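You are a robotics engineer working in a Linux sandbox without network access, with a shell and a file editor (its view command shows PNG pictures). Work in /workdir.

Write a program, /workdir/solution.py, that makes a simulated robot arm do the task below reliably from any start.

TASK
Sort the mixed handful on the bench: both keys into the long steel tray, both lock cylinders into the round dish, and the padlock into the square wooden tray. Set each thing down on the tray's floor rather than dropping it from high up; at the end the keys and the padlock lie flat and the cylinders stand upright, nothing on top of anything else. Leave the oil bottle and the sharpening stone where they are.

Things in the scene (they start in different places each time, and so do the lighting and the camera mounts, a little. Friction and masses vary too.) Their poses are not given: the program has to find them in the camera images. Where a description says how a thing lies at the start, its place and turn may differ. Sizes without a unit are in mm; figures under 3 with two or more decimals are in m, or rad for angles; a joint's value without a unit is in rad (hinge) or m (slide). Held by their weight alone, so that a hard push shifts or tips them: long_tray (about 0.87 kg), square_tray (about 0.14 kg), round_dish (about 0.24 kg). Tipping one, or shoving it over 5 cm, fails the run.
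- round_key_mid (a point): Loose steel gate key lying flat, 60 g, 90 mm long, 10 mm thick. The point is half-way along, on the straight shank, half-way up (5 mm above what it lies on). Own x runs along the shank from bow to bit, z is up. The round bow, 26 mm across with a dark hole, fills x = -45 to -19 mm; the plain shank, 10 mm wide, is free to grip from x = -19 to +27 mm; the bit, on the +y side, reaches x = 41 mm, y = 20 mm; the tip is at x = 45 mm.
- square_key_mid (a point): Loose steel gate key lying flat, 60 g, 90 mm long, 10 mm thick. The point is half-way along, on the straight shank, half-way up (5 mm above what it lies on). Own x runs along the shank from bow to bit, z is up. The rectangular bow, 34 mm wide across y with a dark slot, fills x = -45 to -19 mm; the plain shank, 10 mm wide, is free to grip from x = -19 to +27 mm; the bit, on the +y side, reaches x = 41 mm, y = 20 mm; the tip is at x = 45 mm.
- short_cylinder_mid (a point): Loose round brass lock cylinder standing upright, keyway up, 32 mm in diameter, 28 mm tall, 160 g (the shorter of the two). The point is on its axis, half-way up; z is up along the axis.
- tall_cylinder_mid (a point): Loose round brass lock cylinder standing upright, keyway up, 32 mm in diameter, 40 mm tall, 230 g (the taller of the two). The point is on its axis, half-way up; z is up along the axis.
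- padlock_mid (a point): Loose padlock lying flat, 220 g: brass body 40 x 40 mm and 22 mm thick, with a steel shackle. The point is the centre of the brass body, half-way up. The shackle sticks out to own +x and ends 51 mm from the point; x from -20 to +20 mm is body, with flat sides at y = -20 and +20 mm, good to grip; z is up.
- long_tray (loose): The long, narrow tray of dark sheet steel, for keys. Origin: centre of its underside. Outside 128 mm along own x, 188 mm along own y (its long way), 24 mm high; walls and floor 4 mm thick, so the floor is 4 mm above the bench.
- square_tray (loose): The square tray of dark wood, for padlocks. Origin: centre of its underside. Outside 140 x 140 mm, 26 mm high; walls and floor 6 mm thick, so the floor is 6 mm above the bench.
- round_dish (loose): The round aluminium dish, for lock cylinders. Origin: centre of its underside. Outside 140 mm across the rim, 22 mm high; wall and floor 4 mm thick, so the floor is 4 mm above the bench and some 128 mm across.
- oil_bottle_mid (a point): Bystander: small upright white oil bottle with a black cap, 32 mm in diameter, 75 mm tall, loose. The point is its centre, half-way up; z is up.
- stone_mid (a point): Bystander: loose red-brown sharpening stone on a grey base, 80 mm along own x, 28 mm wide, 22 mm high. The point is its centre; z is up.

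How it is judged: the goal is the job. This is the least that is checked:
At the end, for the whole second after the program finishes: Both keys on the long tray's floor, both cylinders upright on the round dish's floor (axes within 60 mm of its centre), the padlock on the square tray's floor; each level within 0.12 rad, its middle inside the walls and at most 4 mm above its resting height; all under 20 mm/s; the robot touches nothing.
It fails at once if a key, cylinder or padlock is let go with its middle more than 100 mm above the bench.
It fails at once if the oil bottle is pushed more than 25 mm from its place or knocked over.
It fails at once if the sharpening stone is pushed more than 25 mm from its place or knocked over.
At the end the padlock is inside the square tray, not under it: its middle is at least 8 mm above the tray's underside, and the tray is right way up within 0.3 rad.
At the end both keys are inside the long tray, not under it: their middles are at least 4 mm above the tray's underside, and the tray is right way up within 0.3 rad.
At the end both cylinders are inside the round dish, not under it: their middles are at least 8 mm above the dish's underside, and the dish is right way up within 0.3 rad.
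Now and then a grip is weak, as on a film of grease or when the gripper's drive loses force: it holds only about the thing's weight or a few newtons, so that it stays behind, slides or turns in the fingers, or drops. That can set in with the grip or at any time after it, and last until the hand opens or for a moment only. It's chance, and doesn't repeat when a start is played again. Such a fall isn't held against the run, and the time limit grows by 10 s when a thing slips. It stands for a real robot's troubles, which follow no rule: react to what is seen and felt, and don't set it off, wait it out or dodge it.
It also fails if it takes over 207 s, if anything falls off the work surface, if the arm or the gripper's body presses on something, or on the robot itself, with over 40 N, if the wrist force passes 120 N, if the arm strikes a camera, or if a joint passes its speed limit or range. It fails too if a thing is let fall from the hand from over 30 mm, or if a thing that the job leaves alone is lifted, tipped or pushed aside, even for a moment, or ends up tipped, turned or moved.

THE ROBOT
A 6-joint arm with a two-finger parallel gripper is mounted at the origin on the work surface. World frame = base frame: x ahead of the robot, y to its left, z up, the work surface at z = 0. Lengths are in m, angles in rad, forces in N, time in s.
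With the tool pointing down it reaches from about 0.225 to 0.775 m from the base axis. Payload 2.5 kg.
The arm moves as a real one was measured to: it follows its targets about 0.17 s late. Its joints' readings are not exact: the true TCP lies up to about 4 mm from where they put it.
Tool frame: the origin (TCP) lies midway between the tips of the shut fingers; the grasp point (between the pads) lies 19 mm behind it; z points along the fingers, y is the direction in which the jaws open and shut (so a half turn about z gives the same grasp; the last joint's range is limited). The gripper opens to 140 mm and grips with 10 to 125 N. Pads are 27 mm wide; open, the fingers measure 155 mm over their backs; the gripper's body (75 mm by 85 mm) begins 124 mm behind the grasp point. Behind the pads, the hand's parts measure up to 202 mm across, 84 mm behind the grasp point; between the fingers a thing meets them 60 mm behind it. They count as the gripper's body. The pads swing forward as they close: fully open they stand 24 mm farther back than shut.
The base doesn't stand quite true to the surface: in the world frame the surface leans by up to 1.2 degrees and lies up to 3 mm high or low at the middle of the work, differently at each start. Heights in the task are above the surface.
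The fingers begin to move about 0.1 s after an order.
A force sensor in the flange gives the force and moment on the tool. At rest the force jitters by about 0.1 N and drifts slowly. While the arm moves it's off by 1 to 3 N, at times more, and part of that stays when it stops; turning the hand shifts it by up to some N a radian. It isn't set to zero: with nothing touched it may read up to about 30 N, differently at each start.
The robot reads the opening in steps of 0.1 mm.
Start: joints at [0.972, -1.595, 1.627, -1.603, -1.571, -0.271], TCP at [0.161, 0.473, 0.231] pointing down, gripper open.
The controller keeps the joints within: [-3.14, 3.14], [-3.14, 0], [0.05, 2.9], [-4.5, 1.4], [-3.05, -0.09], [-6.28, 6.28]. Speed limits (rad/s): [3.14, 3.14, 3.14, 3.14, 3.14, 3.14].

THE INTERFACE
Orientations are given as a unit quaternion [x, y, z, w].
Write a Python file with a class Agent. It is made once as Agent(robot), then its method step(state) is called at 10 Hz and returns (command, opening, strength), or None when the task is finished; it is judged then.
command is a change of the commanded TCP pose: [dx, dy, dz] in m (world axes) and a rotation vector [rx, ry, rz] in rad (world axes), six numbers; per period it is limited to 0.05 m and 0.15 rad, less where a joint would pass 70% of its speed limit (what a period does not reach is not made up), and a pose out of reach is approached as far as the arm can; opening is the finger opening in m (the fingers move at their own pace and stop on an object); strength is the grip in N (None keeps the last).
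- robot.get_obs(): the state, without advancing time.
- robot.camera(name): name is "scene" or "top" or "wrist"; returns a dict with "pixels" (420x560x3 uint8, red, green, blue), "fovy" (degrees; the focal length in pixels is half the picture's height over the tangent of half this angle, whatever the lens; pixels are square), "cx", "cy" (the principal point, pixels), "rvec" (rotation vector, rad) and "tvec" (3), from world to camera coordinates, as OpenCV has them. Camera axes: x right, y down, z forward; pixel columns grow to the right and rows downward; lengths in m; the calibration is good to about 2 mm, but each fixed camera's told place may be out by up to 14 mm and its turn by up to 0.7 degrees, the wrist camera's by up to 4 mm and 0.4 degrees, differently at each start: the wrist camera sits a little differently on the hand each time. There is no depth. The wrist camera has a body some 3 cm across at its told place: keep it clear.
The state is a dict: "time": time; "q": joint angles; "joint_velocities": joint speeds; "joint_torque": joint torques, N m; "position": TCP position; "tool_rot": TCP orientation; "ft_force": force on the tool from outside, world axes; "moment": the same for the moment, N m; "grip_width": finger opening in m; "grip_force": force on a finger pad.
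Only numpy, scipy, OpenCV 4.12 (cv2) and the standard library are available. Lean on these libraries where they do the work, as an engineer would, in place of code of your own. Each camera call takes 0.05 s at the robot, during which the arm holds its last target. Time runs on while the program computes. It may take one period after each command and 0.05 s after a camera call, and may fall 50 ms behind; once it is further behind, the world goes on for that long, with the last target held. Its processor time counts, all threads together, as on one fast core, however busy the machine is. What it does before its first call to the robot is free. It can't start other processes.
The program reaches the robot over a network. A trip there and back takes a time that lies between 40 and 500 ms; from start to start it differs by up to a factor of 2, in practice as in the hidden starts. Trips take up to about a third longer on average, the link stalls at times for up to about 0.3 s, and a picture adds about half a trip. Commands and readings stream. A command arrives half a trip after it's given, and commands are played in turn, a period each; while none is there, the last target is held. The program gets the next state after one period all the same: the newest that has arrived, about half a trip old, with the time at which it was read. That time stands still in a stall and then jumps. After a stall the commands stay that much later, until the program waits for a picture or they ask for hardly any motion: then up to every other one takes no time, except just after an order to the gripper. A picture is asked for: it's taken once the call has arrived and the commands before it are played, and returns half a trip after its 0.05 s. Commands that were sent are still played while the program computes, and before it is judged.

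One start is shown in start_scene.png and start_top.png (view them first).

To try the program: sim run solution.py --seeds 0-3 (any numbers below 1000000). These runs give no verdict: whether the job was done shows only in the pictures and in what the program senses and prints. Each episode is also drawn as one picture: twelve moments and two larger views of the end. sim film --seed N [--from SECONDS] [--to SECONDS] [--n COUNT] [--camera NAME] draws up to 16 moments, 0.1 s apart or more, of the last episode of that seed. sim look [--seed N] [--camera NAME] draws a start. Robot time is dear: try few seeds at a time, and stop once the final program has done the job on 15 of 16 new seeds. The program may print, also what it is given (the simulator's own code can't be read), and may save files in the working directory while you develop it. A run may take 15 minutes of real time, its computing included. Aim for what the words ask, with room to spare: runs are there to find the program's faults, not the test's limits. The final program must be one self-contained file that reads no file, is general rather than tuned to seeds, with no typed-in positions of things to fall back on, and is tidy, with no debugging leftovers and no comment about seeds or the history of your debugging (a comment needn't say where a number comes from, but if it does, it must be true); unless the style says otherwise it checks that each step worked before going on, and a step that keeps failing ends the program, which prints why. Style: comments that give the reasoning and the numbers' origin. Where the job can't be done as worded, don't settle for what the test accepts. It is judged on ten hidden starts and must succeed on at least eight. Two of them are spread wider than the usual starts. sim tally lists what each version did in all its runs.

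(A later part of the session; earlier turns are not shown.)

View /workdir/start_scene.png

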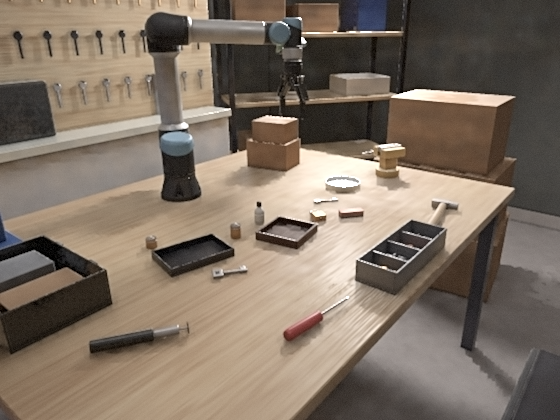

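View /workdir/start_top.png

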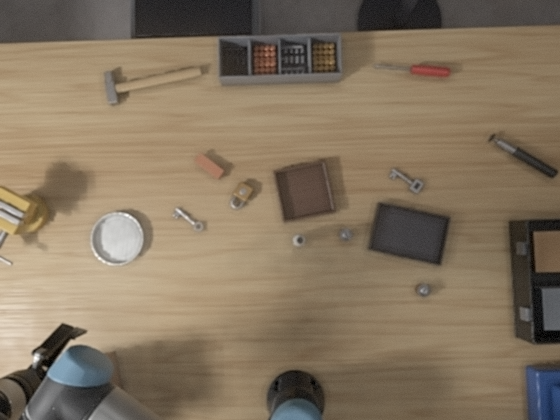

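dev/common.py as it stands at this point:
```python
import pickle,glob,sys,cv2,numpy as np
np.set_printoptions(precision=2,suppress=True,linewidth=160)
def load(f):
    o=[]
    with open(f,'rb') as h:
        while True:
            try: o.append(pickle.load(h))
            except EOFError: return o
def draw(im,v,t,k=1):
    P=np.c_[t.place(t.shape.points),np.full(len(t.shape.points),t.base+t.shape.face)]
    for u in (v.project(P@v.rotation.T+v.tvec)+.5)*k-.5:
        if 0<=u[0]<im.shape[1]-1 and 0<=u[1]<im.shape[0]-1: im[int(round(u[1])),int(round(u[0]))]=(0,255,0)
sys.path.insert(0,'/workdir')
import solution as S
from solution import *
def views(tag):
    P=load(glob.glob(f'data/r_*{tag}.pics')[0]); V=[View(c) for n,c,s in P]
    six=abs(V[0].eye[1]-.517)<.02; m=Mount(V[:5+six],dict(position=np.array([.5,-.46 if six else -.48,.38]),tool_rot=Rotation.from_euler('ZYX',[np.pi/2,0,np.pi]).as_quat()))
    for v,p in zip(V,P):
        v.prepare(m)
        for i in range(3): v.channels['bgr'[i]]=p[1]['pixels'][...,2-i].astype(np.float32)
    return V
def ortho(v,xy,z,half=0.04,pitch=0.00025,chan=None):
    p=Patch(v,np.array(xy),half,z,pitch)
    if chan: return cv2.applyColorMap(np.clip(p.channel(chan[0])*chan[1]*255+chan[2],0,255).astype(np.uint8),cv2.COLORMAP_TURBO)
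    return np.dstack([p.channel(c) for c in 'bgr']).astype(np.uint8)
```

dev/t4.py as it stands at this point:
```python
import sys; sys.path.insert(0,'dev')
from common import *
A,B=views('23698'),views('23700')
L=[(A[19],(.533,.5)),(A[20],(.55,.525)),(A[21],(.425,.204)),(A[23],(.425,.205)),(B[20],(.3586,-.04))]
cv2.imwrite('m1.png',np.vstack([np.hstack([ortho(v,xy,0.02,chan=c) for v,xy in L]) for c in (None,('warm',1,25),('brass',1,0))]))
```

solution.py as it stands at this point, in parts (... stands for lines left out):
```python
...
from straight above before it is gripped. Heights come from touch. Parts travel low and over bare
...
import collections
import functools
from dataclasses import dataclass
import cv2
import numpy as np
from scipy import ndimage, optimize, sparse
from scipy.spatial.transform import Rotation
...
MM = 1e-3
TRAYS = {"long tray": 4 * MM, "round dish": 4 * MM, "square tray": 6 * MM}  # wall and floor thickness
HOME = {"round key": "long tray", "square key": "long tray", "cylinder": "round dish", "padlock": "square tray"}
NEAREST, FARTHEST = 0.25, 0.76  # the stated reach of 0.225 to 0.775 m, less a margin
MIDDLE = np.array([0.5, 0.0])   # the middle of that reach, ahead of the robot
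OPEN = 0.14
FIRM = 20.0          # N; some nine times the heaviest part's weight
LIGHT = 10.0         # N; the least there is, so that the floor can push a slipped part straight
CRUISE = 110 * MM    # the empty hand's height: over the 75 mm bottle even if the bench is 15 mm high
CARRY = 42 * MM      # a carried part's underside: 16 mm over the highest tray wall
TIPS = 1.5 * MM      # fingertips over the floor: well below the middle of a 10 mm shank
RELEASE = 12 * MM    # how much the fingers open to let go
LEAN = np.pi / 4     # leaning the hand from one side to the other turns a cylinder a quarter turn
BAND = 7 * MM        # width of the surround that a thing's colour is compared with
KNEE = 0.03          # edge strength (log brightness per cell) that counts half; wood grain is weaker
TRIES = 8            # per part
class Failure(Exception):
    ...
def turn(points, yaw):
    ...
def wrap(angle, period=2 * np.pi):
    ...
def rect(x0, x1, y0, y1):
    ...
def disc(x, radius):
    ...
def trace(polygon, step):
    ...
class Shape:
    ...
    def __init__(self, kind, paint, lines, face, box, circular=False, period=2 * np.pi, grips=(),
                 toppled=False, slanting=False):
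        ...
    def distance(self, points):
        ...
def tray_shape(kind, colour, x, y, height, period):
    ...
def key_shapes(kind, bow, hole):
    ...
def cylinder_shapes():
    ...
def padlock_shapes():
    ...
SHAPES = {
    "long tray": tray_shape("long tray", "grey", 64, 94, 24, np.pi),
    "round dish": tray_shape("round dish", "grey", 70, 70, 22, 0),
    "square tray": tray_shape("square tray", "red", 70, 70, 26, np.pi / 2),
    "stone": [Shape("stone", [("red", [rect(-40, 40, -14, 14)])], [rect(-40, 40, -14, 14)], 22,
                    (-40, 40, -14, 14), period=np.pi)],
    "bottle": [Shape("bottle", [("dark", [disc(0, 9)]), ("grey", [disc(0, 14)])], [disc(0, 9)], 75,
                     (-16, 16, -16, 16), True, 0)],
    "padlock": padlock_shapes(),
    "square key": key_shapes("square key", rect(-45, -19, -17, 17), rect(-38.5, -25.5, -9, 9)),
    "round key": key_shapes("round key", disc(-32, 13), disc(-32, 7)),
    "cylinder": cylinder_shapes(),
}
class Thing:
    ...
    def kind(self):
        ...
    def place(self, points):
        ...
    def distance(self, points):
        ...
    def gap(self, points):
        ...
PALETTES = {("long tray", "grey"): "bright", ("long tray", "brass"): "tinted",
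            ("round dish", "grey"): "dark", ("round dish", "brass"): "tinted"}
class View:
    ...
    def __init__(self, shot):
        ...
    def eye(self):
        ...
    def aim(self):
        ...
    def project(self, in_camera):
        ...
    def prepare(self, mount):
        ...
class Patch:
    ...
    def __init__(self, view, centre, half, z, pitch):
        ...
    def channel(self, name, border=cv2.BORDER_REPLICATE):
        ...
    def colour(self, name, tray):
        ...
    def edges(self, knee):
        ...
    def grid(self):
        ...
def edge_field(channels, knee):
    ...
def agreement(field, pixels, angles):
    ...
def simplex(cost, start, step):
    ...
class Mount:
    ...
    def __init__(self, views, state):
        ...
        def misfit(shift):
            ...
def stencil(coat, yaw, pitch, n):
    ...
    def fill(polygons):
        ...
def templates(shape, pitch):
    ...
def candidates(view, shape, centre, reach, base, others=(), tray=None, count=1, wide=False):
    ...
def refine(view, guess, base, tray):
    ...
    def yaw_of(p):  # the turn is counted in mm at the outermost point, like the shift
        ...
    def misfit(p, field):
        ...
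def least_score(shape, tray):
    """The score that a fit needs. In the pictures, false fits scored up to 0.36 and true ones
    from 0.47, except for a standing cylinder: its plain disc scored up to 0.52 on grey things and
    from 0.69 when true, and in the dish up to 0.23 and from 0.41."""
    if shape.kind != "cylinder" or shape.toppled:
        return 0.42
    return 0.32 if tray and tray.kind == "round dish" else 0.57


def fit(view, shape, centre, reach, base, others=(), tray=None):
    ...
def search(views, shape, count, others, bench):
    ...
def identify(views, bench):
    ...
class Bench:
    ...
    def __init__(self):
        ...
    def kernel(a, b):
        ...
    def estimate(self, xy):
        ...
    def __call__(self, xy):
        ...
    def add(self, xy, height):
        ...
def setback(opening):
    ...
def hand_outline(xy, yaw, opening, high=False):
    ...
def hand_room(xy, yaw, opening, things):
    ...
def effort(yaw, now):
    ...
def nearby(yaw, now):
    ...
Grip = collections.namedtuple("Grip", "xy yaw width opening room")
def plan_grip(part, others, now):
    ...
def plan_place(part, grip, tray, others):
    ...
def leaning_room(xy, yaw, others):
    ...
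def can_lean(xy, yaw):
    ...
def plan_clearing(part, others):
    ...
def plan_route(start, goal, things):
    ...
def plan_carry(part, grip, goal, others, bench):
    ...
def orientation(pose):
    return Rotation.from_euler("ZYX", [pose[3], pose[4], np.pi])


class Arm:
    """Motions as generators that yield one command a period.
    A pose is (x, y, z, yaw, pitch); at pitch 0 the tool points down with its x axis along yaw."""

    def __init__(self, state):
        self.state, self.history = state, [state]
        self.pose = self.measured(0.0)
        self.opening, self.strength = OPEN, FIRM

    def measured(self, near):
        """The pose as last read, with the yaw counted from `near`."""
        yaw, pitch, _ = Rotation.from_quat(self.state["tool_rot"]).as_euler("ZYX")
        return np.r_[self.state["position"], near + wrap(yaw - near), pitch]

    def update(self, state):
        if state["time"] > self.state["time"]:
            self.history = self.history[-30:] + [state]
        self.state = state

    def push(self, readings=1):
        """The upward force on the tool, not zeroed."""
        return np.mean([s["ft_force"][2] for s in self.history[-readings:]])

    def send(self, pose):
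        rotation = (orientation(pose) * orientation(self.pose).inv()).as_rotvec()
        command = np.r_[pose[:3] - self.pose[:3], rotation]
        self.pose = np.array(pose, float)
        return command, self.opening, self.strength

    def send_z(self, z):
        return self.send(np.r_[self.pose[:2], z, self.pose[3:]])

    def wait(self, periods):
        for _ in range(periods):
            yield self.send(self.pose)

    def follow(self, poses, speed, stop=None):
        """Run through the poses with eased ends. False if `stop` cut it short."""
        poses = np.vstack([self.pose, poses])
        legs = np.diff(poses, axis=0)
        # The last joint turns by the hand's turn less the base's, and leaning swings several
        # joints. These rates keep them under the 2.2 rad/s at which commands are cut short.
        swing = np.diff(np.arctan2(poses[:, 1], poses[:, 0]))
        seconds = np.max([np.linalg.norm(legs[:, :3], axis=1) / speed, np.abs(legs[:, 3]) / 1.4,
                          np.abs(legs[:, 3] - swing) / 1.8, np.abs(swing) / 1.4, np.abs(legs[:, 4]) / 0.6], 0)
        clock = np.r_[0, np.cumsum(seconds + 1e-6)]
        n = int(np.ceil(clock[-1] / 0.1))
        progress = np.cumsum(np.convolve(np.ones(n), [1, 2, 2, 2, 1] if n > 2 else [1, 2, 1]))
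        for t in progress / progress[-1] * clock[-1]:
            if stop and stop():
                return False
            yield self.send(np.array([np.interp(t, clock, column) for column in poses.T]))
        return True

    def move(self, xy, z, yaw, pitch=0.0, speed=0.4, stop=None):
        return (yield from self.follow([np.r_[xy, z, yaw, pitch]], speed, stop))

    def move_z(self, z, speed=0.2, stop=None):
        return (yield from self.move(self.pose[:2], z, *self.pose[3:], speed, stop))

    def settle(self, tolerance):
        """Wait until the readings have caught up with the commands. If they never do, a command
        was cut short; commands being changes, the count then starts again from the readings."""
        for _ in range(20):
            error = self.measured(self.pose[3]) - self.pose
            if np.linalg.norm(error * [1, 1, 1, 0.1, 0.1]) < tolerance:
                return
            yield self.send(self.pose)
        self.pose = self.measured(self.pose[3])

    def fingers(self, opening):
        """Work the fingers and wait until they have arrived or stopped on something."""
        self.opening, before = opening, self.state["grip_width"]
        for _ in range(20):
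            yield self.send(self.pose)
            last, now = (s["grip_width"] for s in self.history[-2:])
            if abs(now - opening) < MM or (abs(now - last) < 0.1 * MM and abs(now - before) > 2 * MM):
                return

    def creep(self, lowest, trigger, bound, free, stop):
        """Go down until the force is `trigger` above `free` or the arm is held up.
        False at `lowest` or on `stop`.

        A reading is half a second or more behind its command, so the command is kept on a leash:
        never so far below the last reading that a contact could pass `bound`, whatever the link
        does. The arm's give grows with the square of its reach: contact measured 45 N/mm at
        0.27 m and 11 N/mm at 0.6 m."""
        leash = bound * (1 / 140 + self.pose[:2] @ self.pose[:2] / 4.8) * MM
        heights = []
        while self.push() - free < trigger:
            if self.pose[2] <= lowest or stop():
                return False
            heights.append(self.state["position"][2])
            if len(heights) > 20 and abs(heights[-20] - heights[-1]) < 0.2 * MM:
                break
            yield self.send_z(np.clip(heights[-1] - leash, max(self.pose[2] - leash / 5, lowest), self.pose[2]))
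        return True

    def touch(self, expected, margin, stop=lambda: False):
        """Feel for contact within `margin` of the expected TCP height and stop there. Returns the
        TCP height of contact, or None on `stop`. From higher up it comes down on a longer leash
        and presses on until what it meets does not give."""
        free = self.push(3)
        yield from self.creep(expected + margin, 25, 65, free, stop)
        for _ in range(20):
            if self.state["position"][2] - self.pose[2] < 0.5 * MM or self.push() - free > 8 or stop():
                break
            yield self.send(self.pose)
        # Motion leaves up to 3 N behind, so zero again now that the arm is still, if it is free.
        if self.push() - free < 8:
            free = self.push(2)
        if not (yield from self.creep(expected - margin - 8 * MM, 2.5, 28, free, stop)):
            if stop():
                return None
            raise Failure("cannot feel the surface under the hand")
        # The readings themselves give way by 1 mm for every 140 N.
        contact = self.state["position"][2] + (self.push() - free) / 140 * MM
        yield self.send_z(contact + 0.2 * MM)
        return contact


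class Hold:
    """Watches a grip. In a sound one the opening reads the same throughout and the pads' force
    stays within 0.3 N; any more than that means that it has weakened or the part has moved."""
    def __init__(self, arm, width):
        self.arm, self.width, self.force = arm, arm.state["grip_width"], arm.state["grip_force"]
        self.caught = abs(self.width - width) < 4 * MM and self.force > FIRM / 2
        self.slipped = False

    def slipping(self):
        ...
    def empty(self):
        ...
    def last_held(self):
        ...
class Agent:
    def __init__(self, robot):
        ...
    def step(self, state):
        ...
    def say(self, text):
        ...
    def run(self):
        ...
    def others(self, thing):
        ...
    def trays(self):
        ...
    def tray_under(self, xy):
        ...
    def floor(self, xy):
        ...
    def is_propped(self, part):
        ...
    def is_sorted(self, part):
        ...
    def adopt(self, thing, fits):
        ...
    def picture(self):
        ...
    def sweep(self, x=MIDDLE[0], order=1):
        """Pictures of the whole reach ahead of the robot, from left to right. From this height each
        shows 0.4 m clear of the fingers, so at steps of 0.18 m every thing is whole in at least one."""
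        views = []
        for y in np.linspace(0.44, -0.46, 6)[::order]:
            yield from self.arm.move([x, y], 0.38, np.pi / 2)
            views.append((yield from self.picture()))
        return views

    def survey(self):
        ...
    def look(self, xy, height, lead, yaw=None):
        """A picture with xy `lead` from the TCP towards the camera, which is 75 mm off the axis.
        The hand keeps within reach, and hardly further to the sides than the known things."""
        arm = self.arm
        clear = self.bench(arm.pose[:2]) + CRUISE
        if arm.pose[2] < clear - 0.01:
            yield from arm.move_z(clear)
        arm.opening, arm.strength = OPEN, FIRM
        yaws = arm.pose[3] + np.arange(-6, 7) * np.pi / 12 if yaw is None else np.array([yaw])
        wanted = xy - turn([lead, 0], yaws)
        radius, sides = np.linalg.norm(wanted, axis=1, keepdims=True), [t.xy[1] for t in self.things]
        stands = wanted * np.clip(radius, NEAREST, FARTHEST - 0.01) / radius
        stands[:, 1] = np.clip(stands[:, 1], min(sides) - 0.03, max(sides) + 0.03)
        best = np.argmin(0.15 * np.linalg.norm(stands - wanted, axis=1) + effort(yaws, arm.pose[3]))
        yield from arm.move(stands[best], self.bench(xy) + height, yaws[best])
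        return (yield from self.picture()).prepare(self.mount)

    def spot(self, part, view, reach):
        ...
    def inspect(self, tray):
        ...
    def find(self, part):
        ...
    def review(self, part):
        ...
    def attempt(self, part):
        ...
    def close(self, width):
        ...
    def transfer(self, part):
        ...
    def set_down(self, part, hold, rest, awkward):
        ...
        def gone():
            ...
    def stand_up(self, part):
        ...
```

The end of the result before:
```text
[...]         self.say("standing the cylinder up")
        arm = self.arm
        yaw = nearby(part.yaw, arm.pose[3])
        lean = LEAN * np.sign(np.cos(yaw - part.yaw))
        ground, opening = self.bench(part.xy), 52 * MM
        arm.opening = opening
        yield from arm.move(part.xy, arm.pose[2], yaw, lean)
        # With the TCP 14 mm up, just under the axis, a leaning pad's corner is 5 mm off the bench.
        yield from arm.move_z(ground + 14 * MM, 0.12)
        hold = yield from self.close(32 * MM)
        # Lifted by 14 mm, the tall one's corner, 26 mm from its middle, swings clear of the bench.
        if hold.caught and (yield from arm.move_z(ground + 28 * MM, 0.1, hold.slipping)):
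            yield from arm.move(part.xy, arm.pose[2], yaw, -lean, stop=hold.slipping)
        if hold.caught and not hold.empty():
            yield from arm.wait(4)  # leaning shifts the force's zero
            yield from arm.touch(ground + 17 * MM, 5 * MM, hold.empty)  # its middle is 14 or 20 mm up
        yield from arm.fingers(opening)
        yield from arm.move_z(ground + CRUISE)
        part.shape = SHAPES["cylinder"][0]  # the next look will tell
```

```bash
cd /workdir; python3 - <<'E'
s=open('solution.py').read()
def rep(a,b):
    global s
    assert s.count(a)==1,(a,s.count(a)); s=s.replace(a,b)
rep("stays within 0.3 N; any more than that means that it has weakened or the part has moved.","stays within 1 N; more than that means that it has weakened or the part has moved.")
rep("self.force > FIRM / 2","self.force > 0.75 * FIRM")
rep("which is 75 mm off the axis","which is some 75 mm off the axis")
rep("    from 0.47, except","    from about 0.45, except")
rep("its plain disc scored up to 0.52 on grey things and\n    from 0.69 when true, and in the dish up to 0.23 and from 0.41.","its plain disc scored up to 0.52 on grey things\n    and from 0.69 when true, and in the dish up to about 0.25 and from 0.41.")
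rep("ahead of the robot, from left to right. From this height each\n        shows 0.4 m clear of the fingers, so at steps of 0.18 m every thing is whole in at least one.","ahead of the robot. From this height each shows 0.4 m clear\n        of the fingers, so at steps of 0.18 m every thing is whole in at least one.")
open('solution.py','w').write(s)
E
sim run solution.py --seeds 100-103; sim run solution.py --seeds 104-107
```

```text
seed 100: ran (129.0 s, 5.18 s of it while the program computed)
  peaks (forces smoothed over 0.04 s; joint_speed as a share of its limit): {'wrist_N': 30.74, 'joint_speed': 0.43}
  printed:
     40.9 s  the cylinder is in the round dish
     61.2 s  the square key is in the long tray
     78.7 s  the round key is in the long tray
     99.2 s  the cylinder is in the round dish
    108.6 s  the padlock is slipping: setting it down
    108.7 s  the padlock has slipped out
    127.3 s  the padlock is in the square tray
    127.3 s  all five parts are sorted
seed 101: ran (123.44 s, 4.34 s of it while the program computed)
  peaks (forces smoothed over 0.04 s; joint_speed as a share of its limit): {'wrist_N': 27.39, 'joint_speed': 0.47}
  printed:
     33.3 s  the round key is slipping: setting it down
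     52.8 s  the round key is in the long tray
     70.7 s  the cylinder is in the round dish
     88.4 s  the padlock is in the square tray
    105.7 s  the cylinder is in the round dish
    121.6 s  the square key is in the long tray
    121.6 s  all five parts are sorted
seed 102: ran (99.95 s, 3.75 s of it while the program computed)
  peaks (forces smoothed over 0.04 s; joint_speed as a share of its limit): {'wrist_N': 28.57, 'joint_speed': 0.57}
  printed:
     34.4 s  the cylinder is in the round dish
     50.1 s  the round key is in the long tray
     64.5 s  the square key is in the long tray
     82.1 s  the cylinder is in the round dish
     98.2 s  the padlock is in the square tray
     98.2 s  all five parts are sorted
seed 103: ran (117.98 s, 4.78 s of it while the program computed)
  peaks (forces smoothed over 0.04 s; joint_speed as a share of its limit): {'wrist_N': 31.85, 'joint_speed': 0.45}
  printed:
     40.8 s  the cylinder is in the round dish
     59.6 s  the square key is in the long tray
     80.5 s  the cylinder is in the round dish
     97.6 s  the round key is in the long tray
    116.3 s  the padlock is in the square tray
    116.3 s  all five parts are sorted
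seed 100 drawn, picture: /workdir/pics/film_37_100.png
seed 101 drawn, picture: /workdir/pics/film_37_101.png
seed 102 drawn, picture: /workdir/pics/film_37_102.png
seed 103 drawn, picture: /workdir/pics/film_37_103.png
4 run
seed 104: ran (125.86 s, 4.64 s of it while the program computed)
  peaks (forces smoothed over 0.04 s; joint_speed as a share of its limit): {'wrist_N': 36.58, 'joint_speed': 0.56}
  printed:
     43.4 s  the padlock is in the square tray
     64.9 s  the cylinder is in the round dish
     82.5 s  the round key is in the long tray
    105.0 s  the cylinder is in the round dish
    123.8 s  the square key is in the long tray
    123.8 s  all five parts are sorted
seed 105: ran (117.42 s, 4.89 s of it while the program computed)
  peaks (forces smoothed over 0.04 s; joint_speed as a share of its limit): {'wrist_N': 33.38, 'joint_speed': 0.5}
  printed:
     38.3 s  the cylinder is in the round dish
     45.8 s  no firm grip on the padlock
     63.1 s  the padlock is in the square tray
     79.4 s  the round key is in the long tray
     97.0 s  the cylinder is in the round dish
    115.3 s  the square key is in the long tray
    115.3 s  all five parts are sorted
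seed 106: ran (106.59 s, 5.98 s of it while the program computed)
  peaks (forces smoothed over 0.04 s; joint_speed as a share of its limit): {'wrist_N': 29.79, 'joint_speed': 0.46}
  printed:
     34.4 s  the cylinder is in the round dish
     52.4 s  the square key is in the long tray
     68.2 s  the padlock is in the square tray
     83.2 s  the round key is in the long tray
    105.0 s  the cylinder is in the round dish
    105.0 s  all five parts are sorted
seed 107: ran (106.86 s, 4.63 s of it while the program computed)
  peaks (forces smoothed over 0.04 s; joint_speed as a share of its limit): {'wrist_N': 32.97, 'joint_speed': 0.52}
  printed:
     36.5 s  the round key is in the long tray
     55.0 s  the cylinder is in the round dish
     71.1 s  the square key is in the long tray
     88.4 s  the padlock is in the square tray
    105.0 s  the cylinder is in the round dish
    105.0 s  all five parts are sorted
seed 104 drawn, picture: /workdir/pics/film_41_104.png
seed 105 drawn, picture: /workdir/pics/film_41_105.png
seed 106 drawn, picture: /workdir/pics/film_41_106.png
seed 107 drawn, picture: /workdir/pics/film_41_107.png
4 run
```

```bash
cd /workdir; cat > dev/ends.py <<'E'
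import sys,glob,subprocess,cv2,numpy as np,os
rows=[]
for s in sys.argv[2:]:
    f=max(glob.glob(f'pics/film_*_{s}.png'),key=os.path.getmtime); im=cv2.imread(f)[675:]
    p=subprocess.run(['sim','look','--seed',s,'--camera','top'],capture_output=True,text=True).stdout.split()[-1]
    st=cv2.resize(cv2.imread(p),(600,450),interpolation=cv2.INTER_CUBIC)
    r=np.hstack([st[70:370],im[70:370,600:],cv2.resize(im[:,:600],(400,300)),cv2.resize(cv2.imread(f)[450:675,900:],(400,300))]); cv2.putText(r,s,(5,20),0,.7,(0,255,255),2); rows.append(r)
cv2.imwrite(sys.argv[1],np.vstack(rows))
E
python3 dev/ends.py m1.png 100 101 102 103; python3 dev/ends.py m2.png 104 105 106 107; sim film --seed 105 --from 43.5 --to 47 --n 8 --camera wrist
```

View /workdir/m1.png

View /workdir/m2.png

```text
picture: /workdir/pics/part_7_105.png
```

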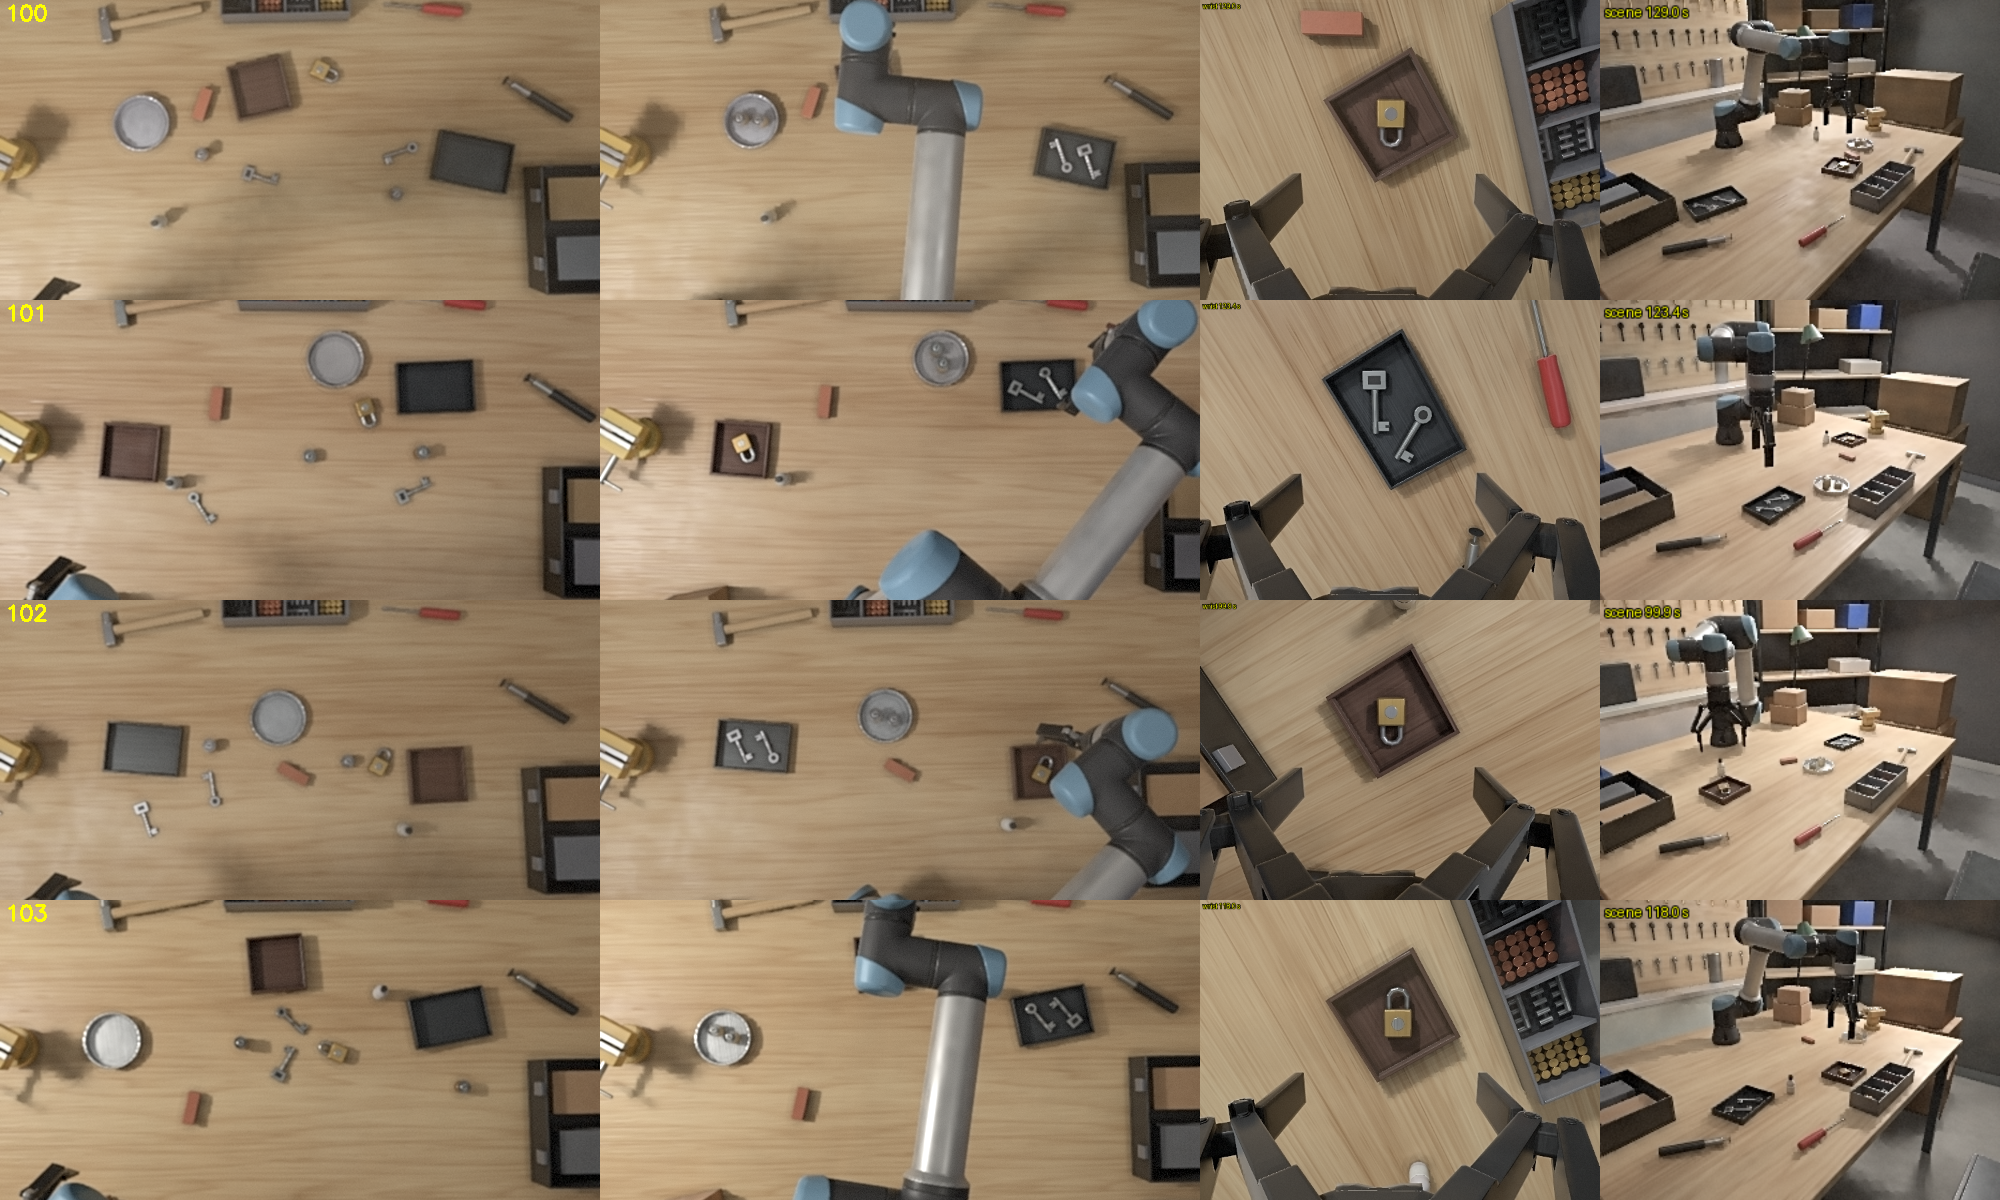

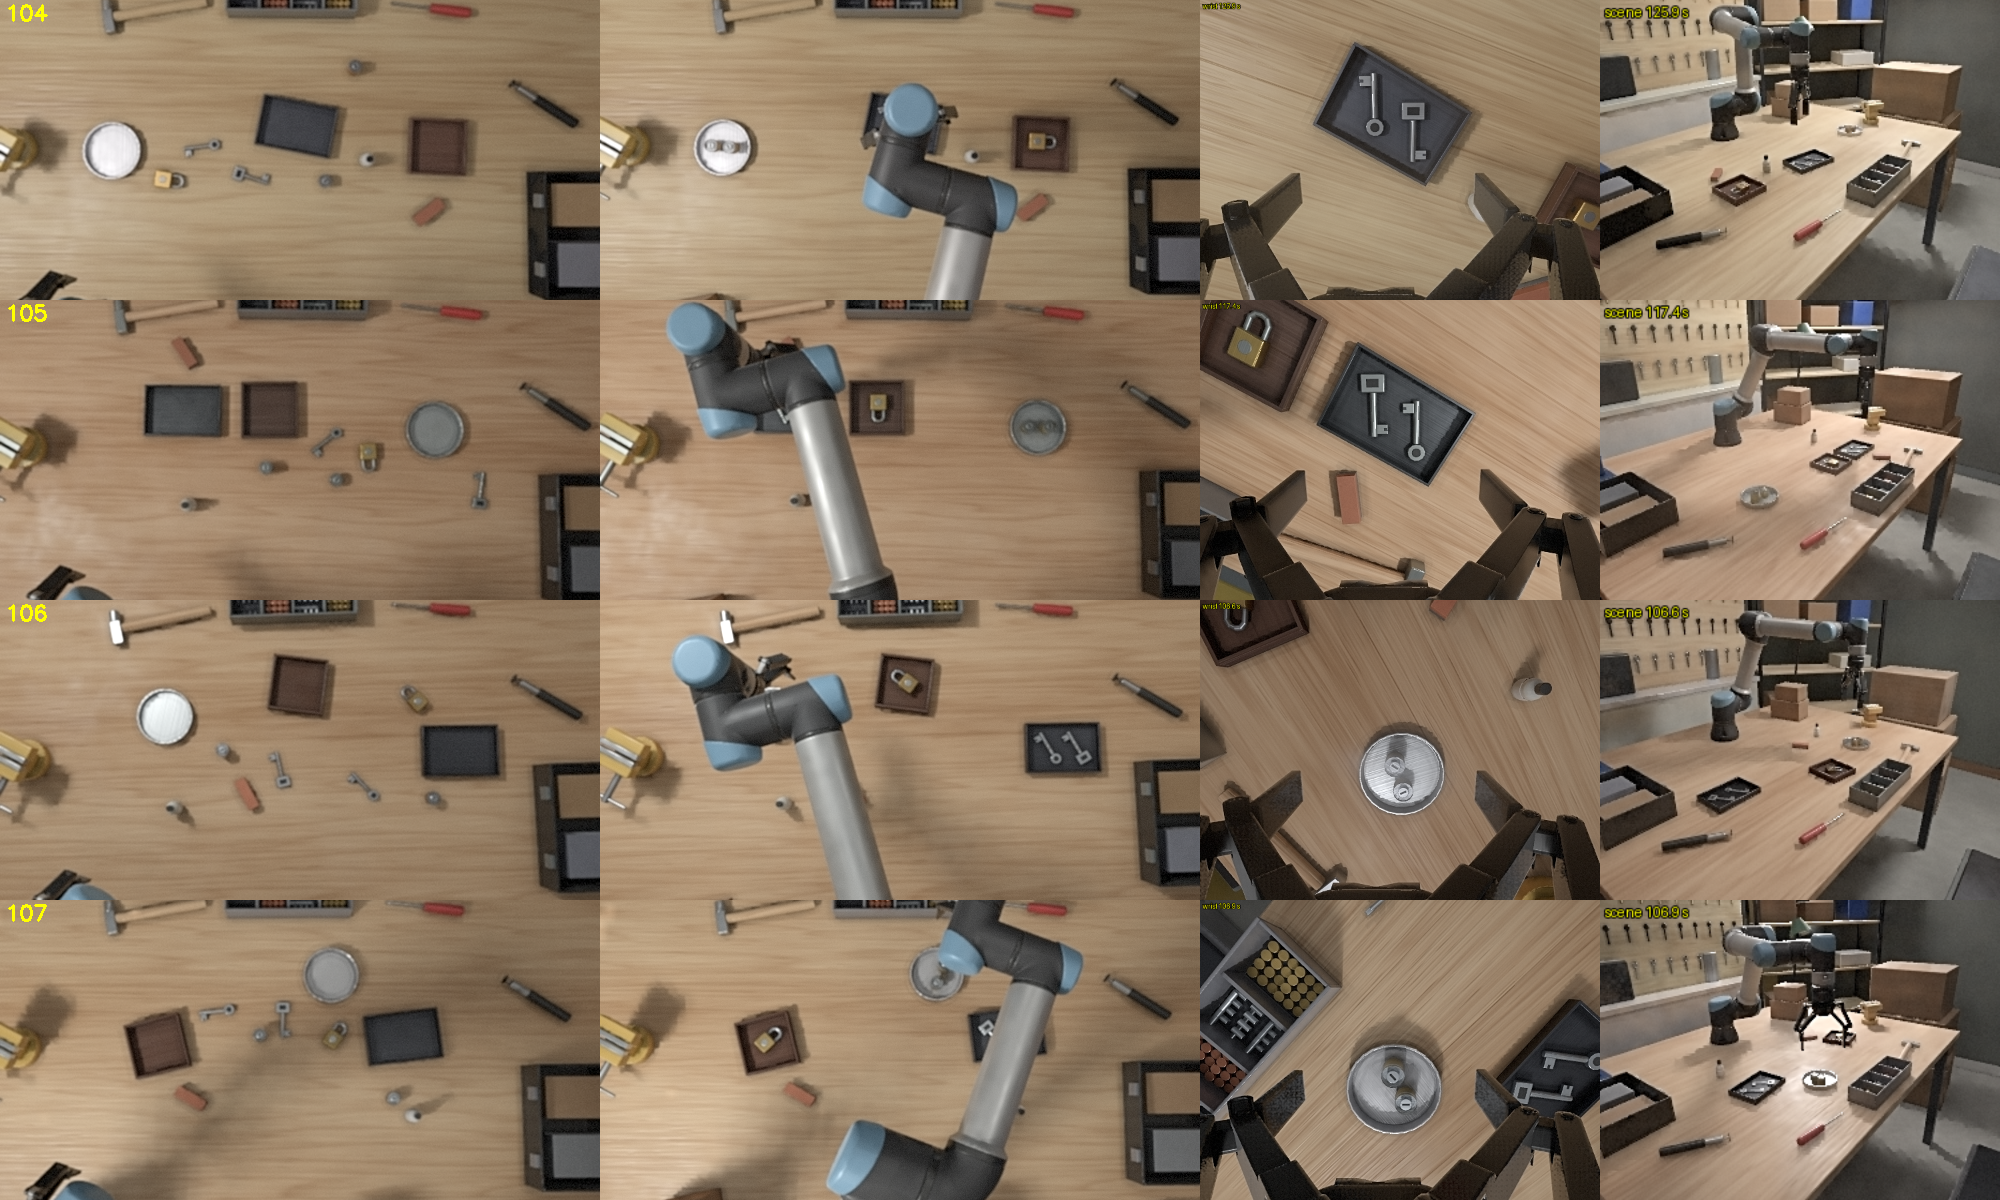

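```bash
cd /workdir; cat solution.py dev/log.py > dev/run.py; sim run dev/run.py --seeds 104,106 | grep -E "seed|data"; for f in $(ls -t data/*.txt | head -2); do echo $f; grep -E "cylinder|dish" $f; done
```

View /workdir/pics/part_7_105.png

```text
seed 104: ran (124.31 s, 5.01 s of it while the program computed)
    /workdir/data/r_1799225435_24268
seed 106: ran (106.87 s, 6.51 s of it while the program computed)
    /workdir/data/r_1799225435_24269
seed 104 drawn, picture: /workdir/pics/film_43_104.png
seed 106 drawn, picture: /workdir/pics/film_43_106.png
data/r_1799225435_24268.txt
 19.6    pic 8 saw round dish [494.03 461.3 ] moved [-0.28 -0.86] yaw 0.00 scores 0:0.83
 46.8    pic 11 saw cylinder [ 706.77 -134.94] moved [-3.05 -0.99] yaw 0.00 scores 0:0.80
 66.2    pic 12 saw round dish [493.88 462.25] moved [-0.16  0.95] yaw 0.00 scores 0:0.81
 66.2    pic 12 saw cylinder [490.98 437.54] moved [-3.05  0.24] yaw 0.34 scores 1:0.58 0:0.45
 66.2    >> the cylinder is in the round dish
 86.0    pic 15 saw cylinder [424.12 -63.01] moved [-3.77 -1.93] yaw 0.00 scores 0:0.80
104.2    pic 16 saw round dish [493.9  462.23] moved [ 0.03 -0.02] yaw 0.00 scores 0:0.80
104.2    pic 16 saw cylinder [491.9  436.02] moved [ 0.92 -1.52] yaw 0.88 scores 1:0.53 0:0.43
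104.2    pic 16 saw cylinder [500.02 487.51] moved [2.15 1.26] yaw 0.52 scores 1:0.52 0:0.39
104.2    >> the cylinder is in the round dish
data/r_1799225435_24269.txt
 18.1    pic 8 saw round dish [596.14 354.68] moved [ 0.43 -0.73] yaw 0.00 scores 0:0.82
 19.7    pic 9 saw cylinder [505.94 206.36] moved [-0.02 -2.04] yaw 0.00 scores 0:0.78
 34.8    pic 10 saw round dish [595.9  355.74] moved [-0.24  1.06] yaw 0.00 scores 0:0.81
 34.8    pic 10 saw cylinder [598.01 331.53] moved [1.87 0.85] yaw 2.59 scores 1:0.45 0:0.34
 34.8    >> the cylinder is in the round dish
 85.8    pic 17 saw cylinder [ 376.75 -309.15] moved [-3.08  2.75] yaw 0.00 scores 0:0.80
102.2    pic 18 saw round dish [597.11 355.71] moved [ 1.21 -0.03] yaw 0.00 scores 0:0.75
102.2    pic 18 no cylinder
102.2    pic 18 no cylinder
103.6    pic 19 saw cylinder [591.43 360.33] moved [-16.47 -19.42] yaw 0.00 scores 0:0.39
103.6    pic 19 no cylinder
103.6    pic 19 no cylinder
105.2    pic 20 saw cylinder [578.08 311.49] moved [-19.93 -20.04] yaw 0.00 scores 0:0.36
105.2    >> the cylinder is in the round dish
```

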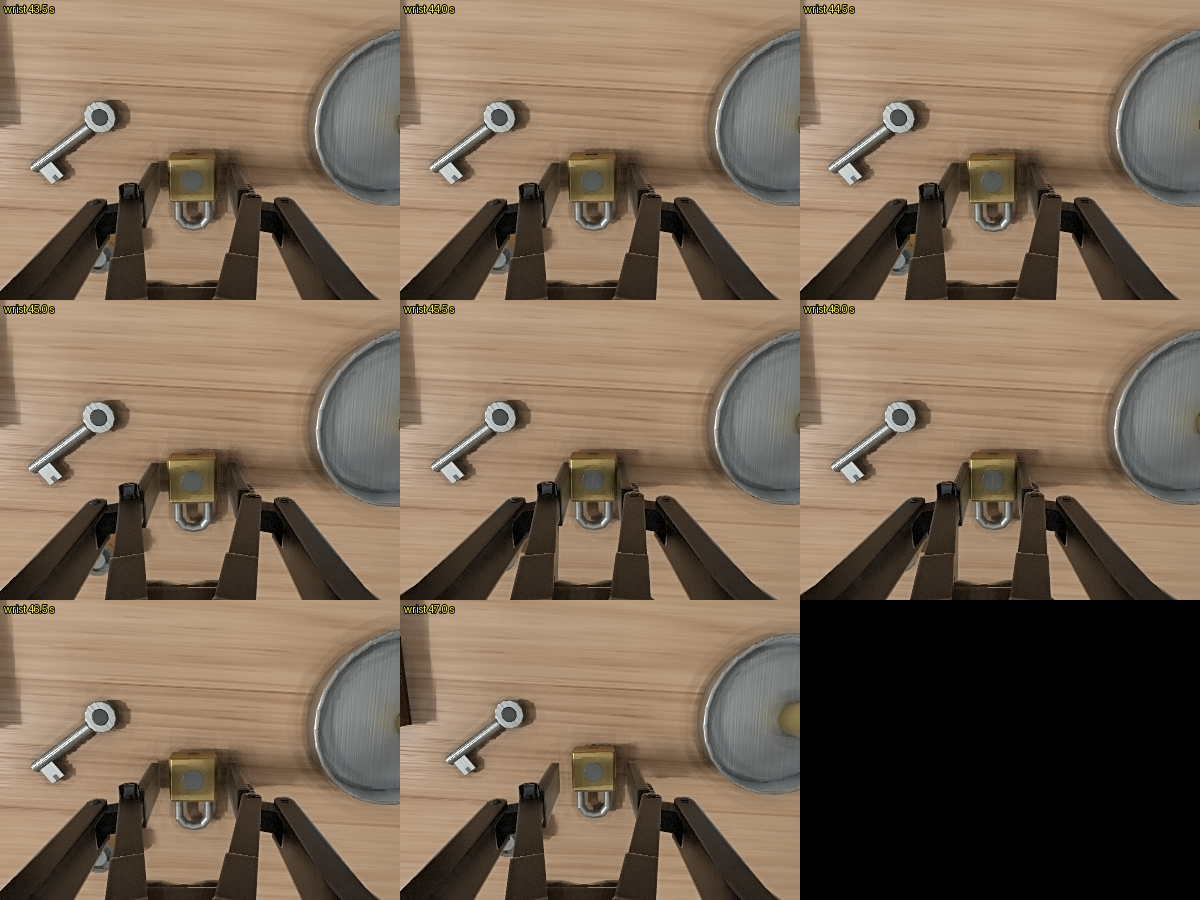

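```bash
cd /workdir; cat > dev/t4.py <<'E'
import sys; sys.path.insert(0,'dev')
from common import *
A=views('24269')
cv2.imwrite('m1.png',np.vstack([np.hstack([ortho(A[i],(.597,.356),0.04,.075,.00033,chan=c) for i in (10,18,19,20)]) for c in (None,('tinted',1,0))]))
for i in (10,18,19,20): print(A[i].eye)
E
python3 dev/t4.py
```

View /workdir/m1.png

```text
[0.46 0.4  0.38]
[0.52 0.24 0.38]
[0.54 0.28 0.43]
[0.53 0.24 0.43]
```

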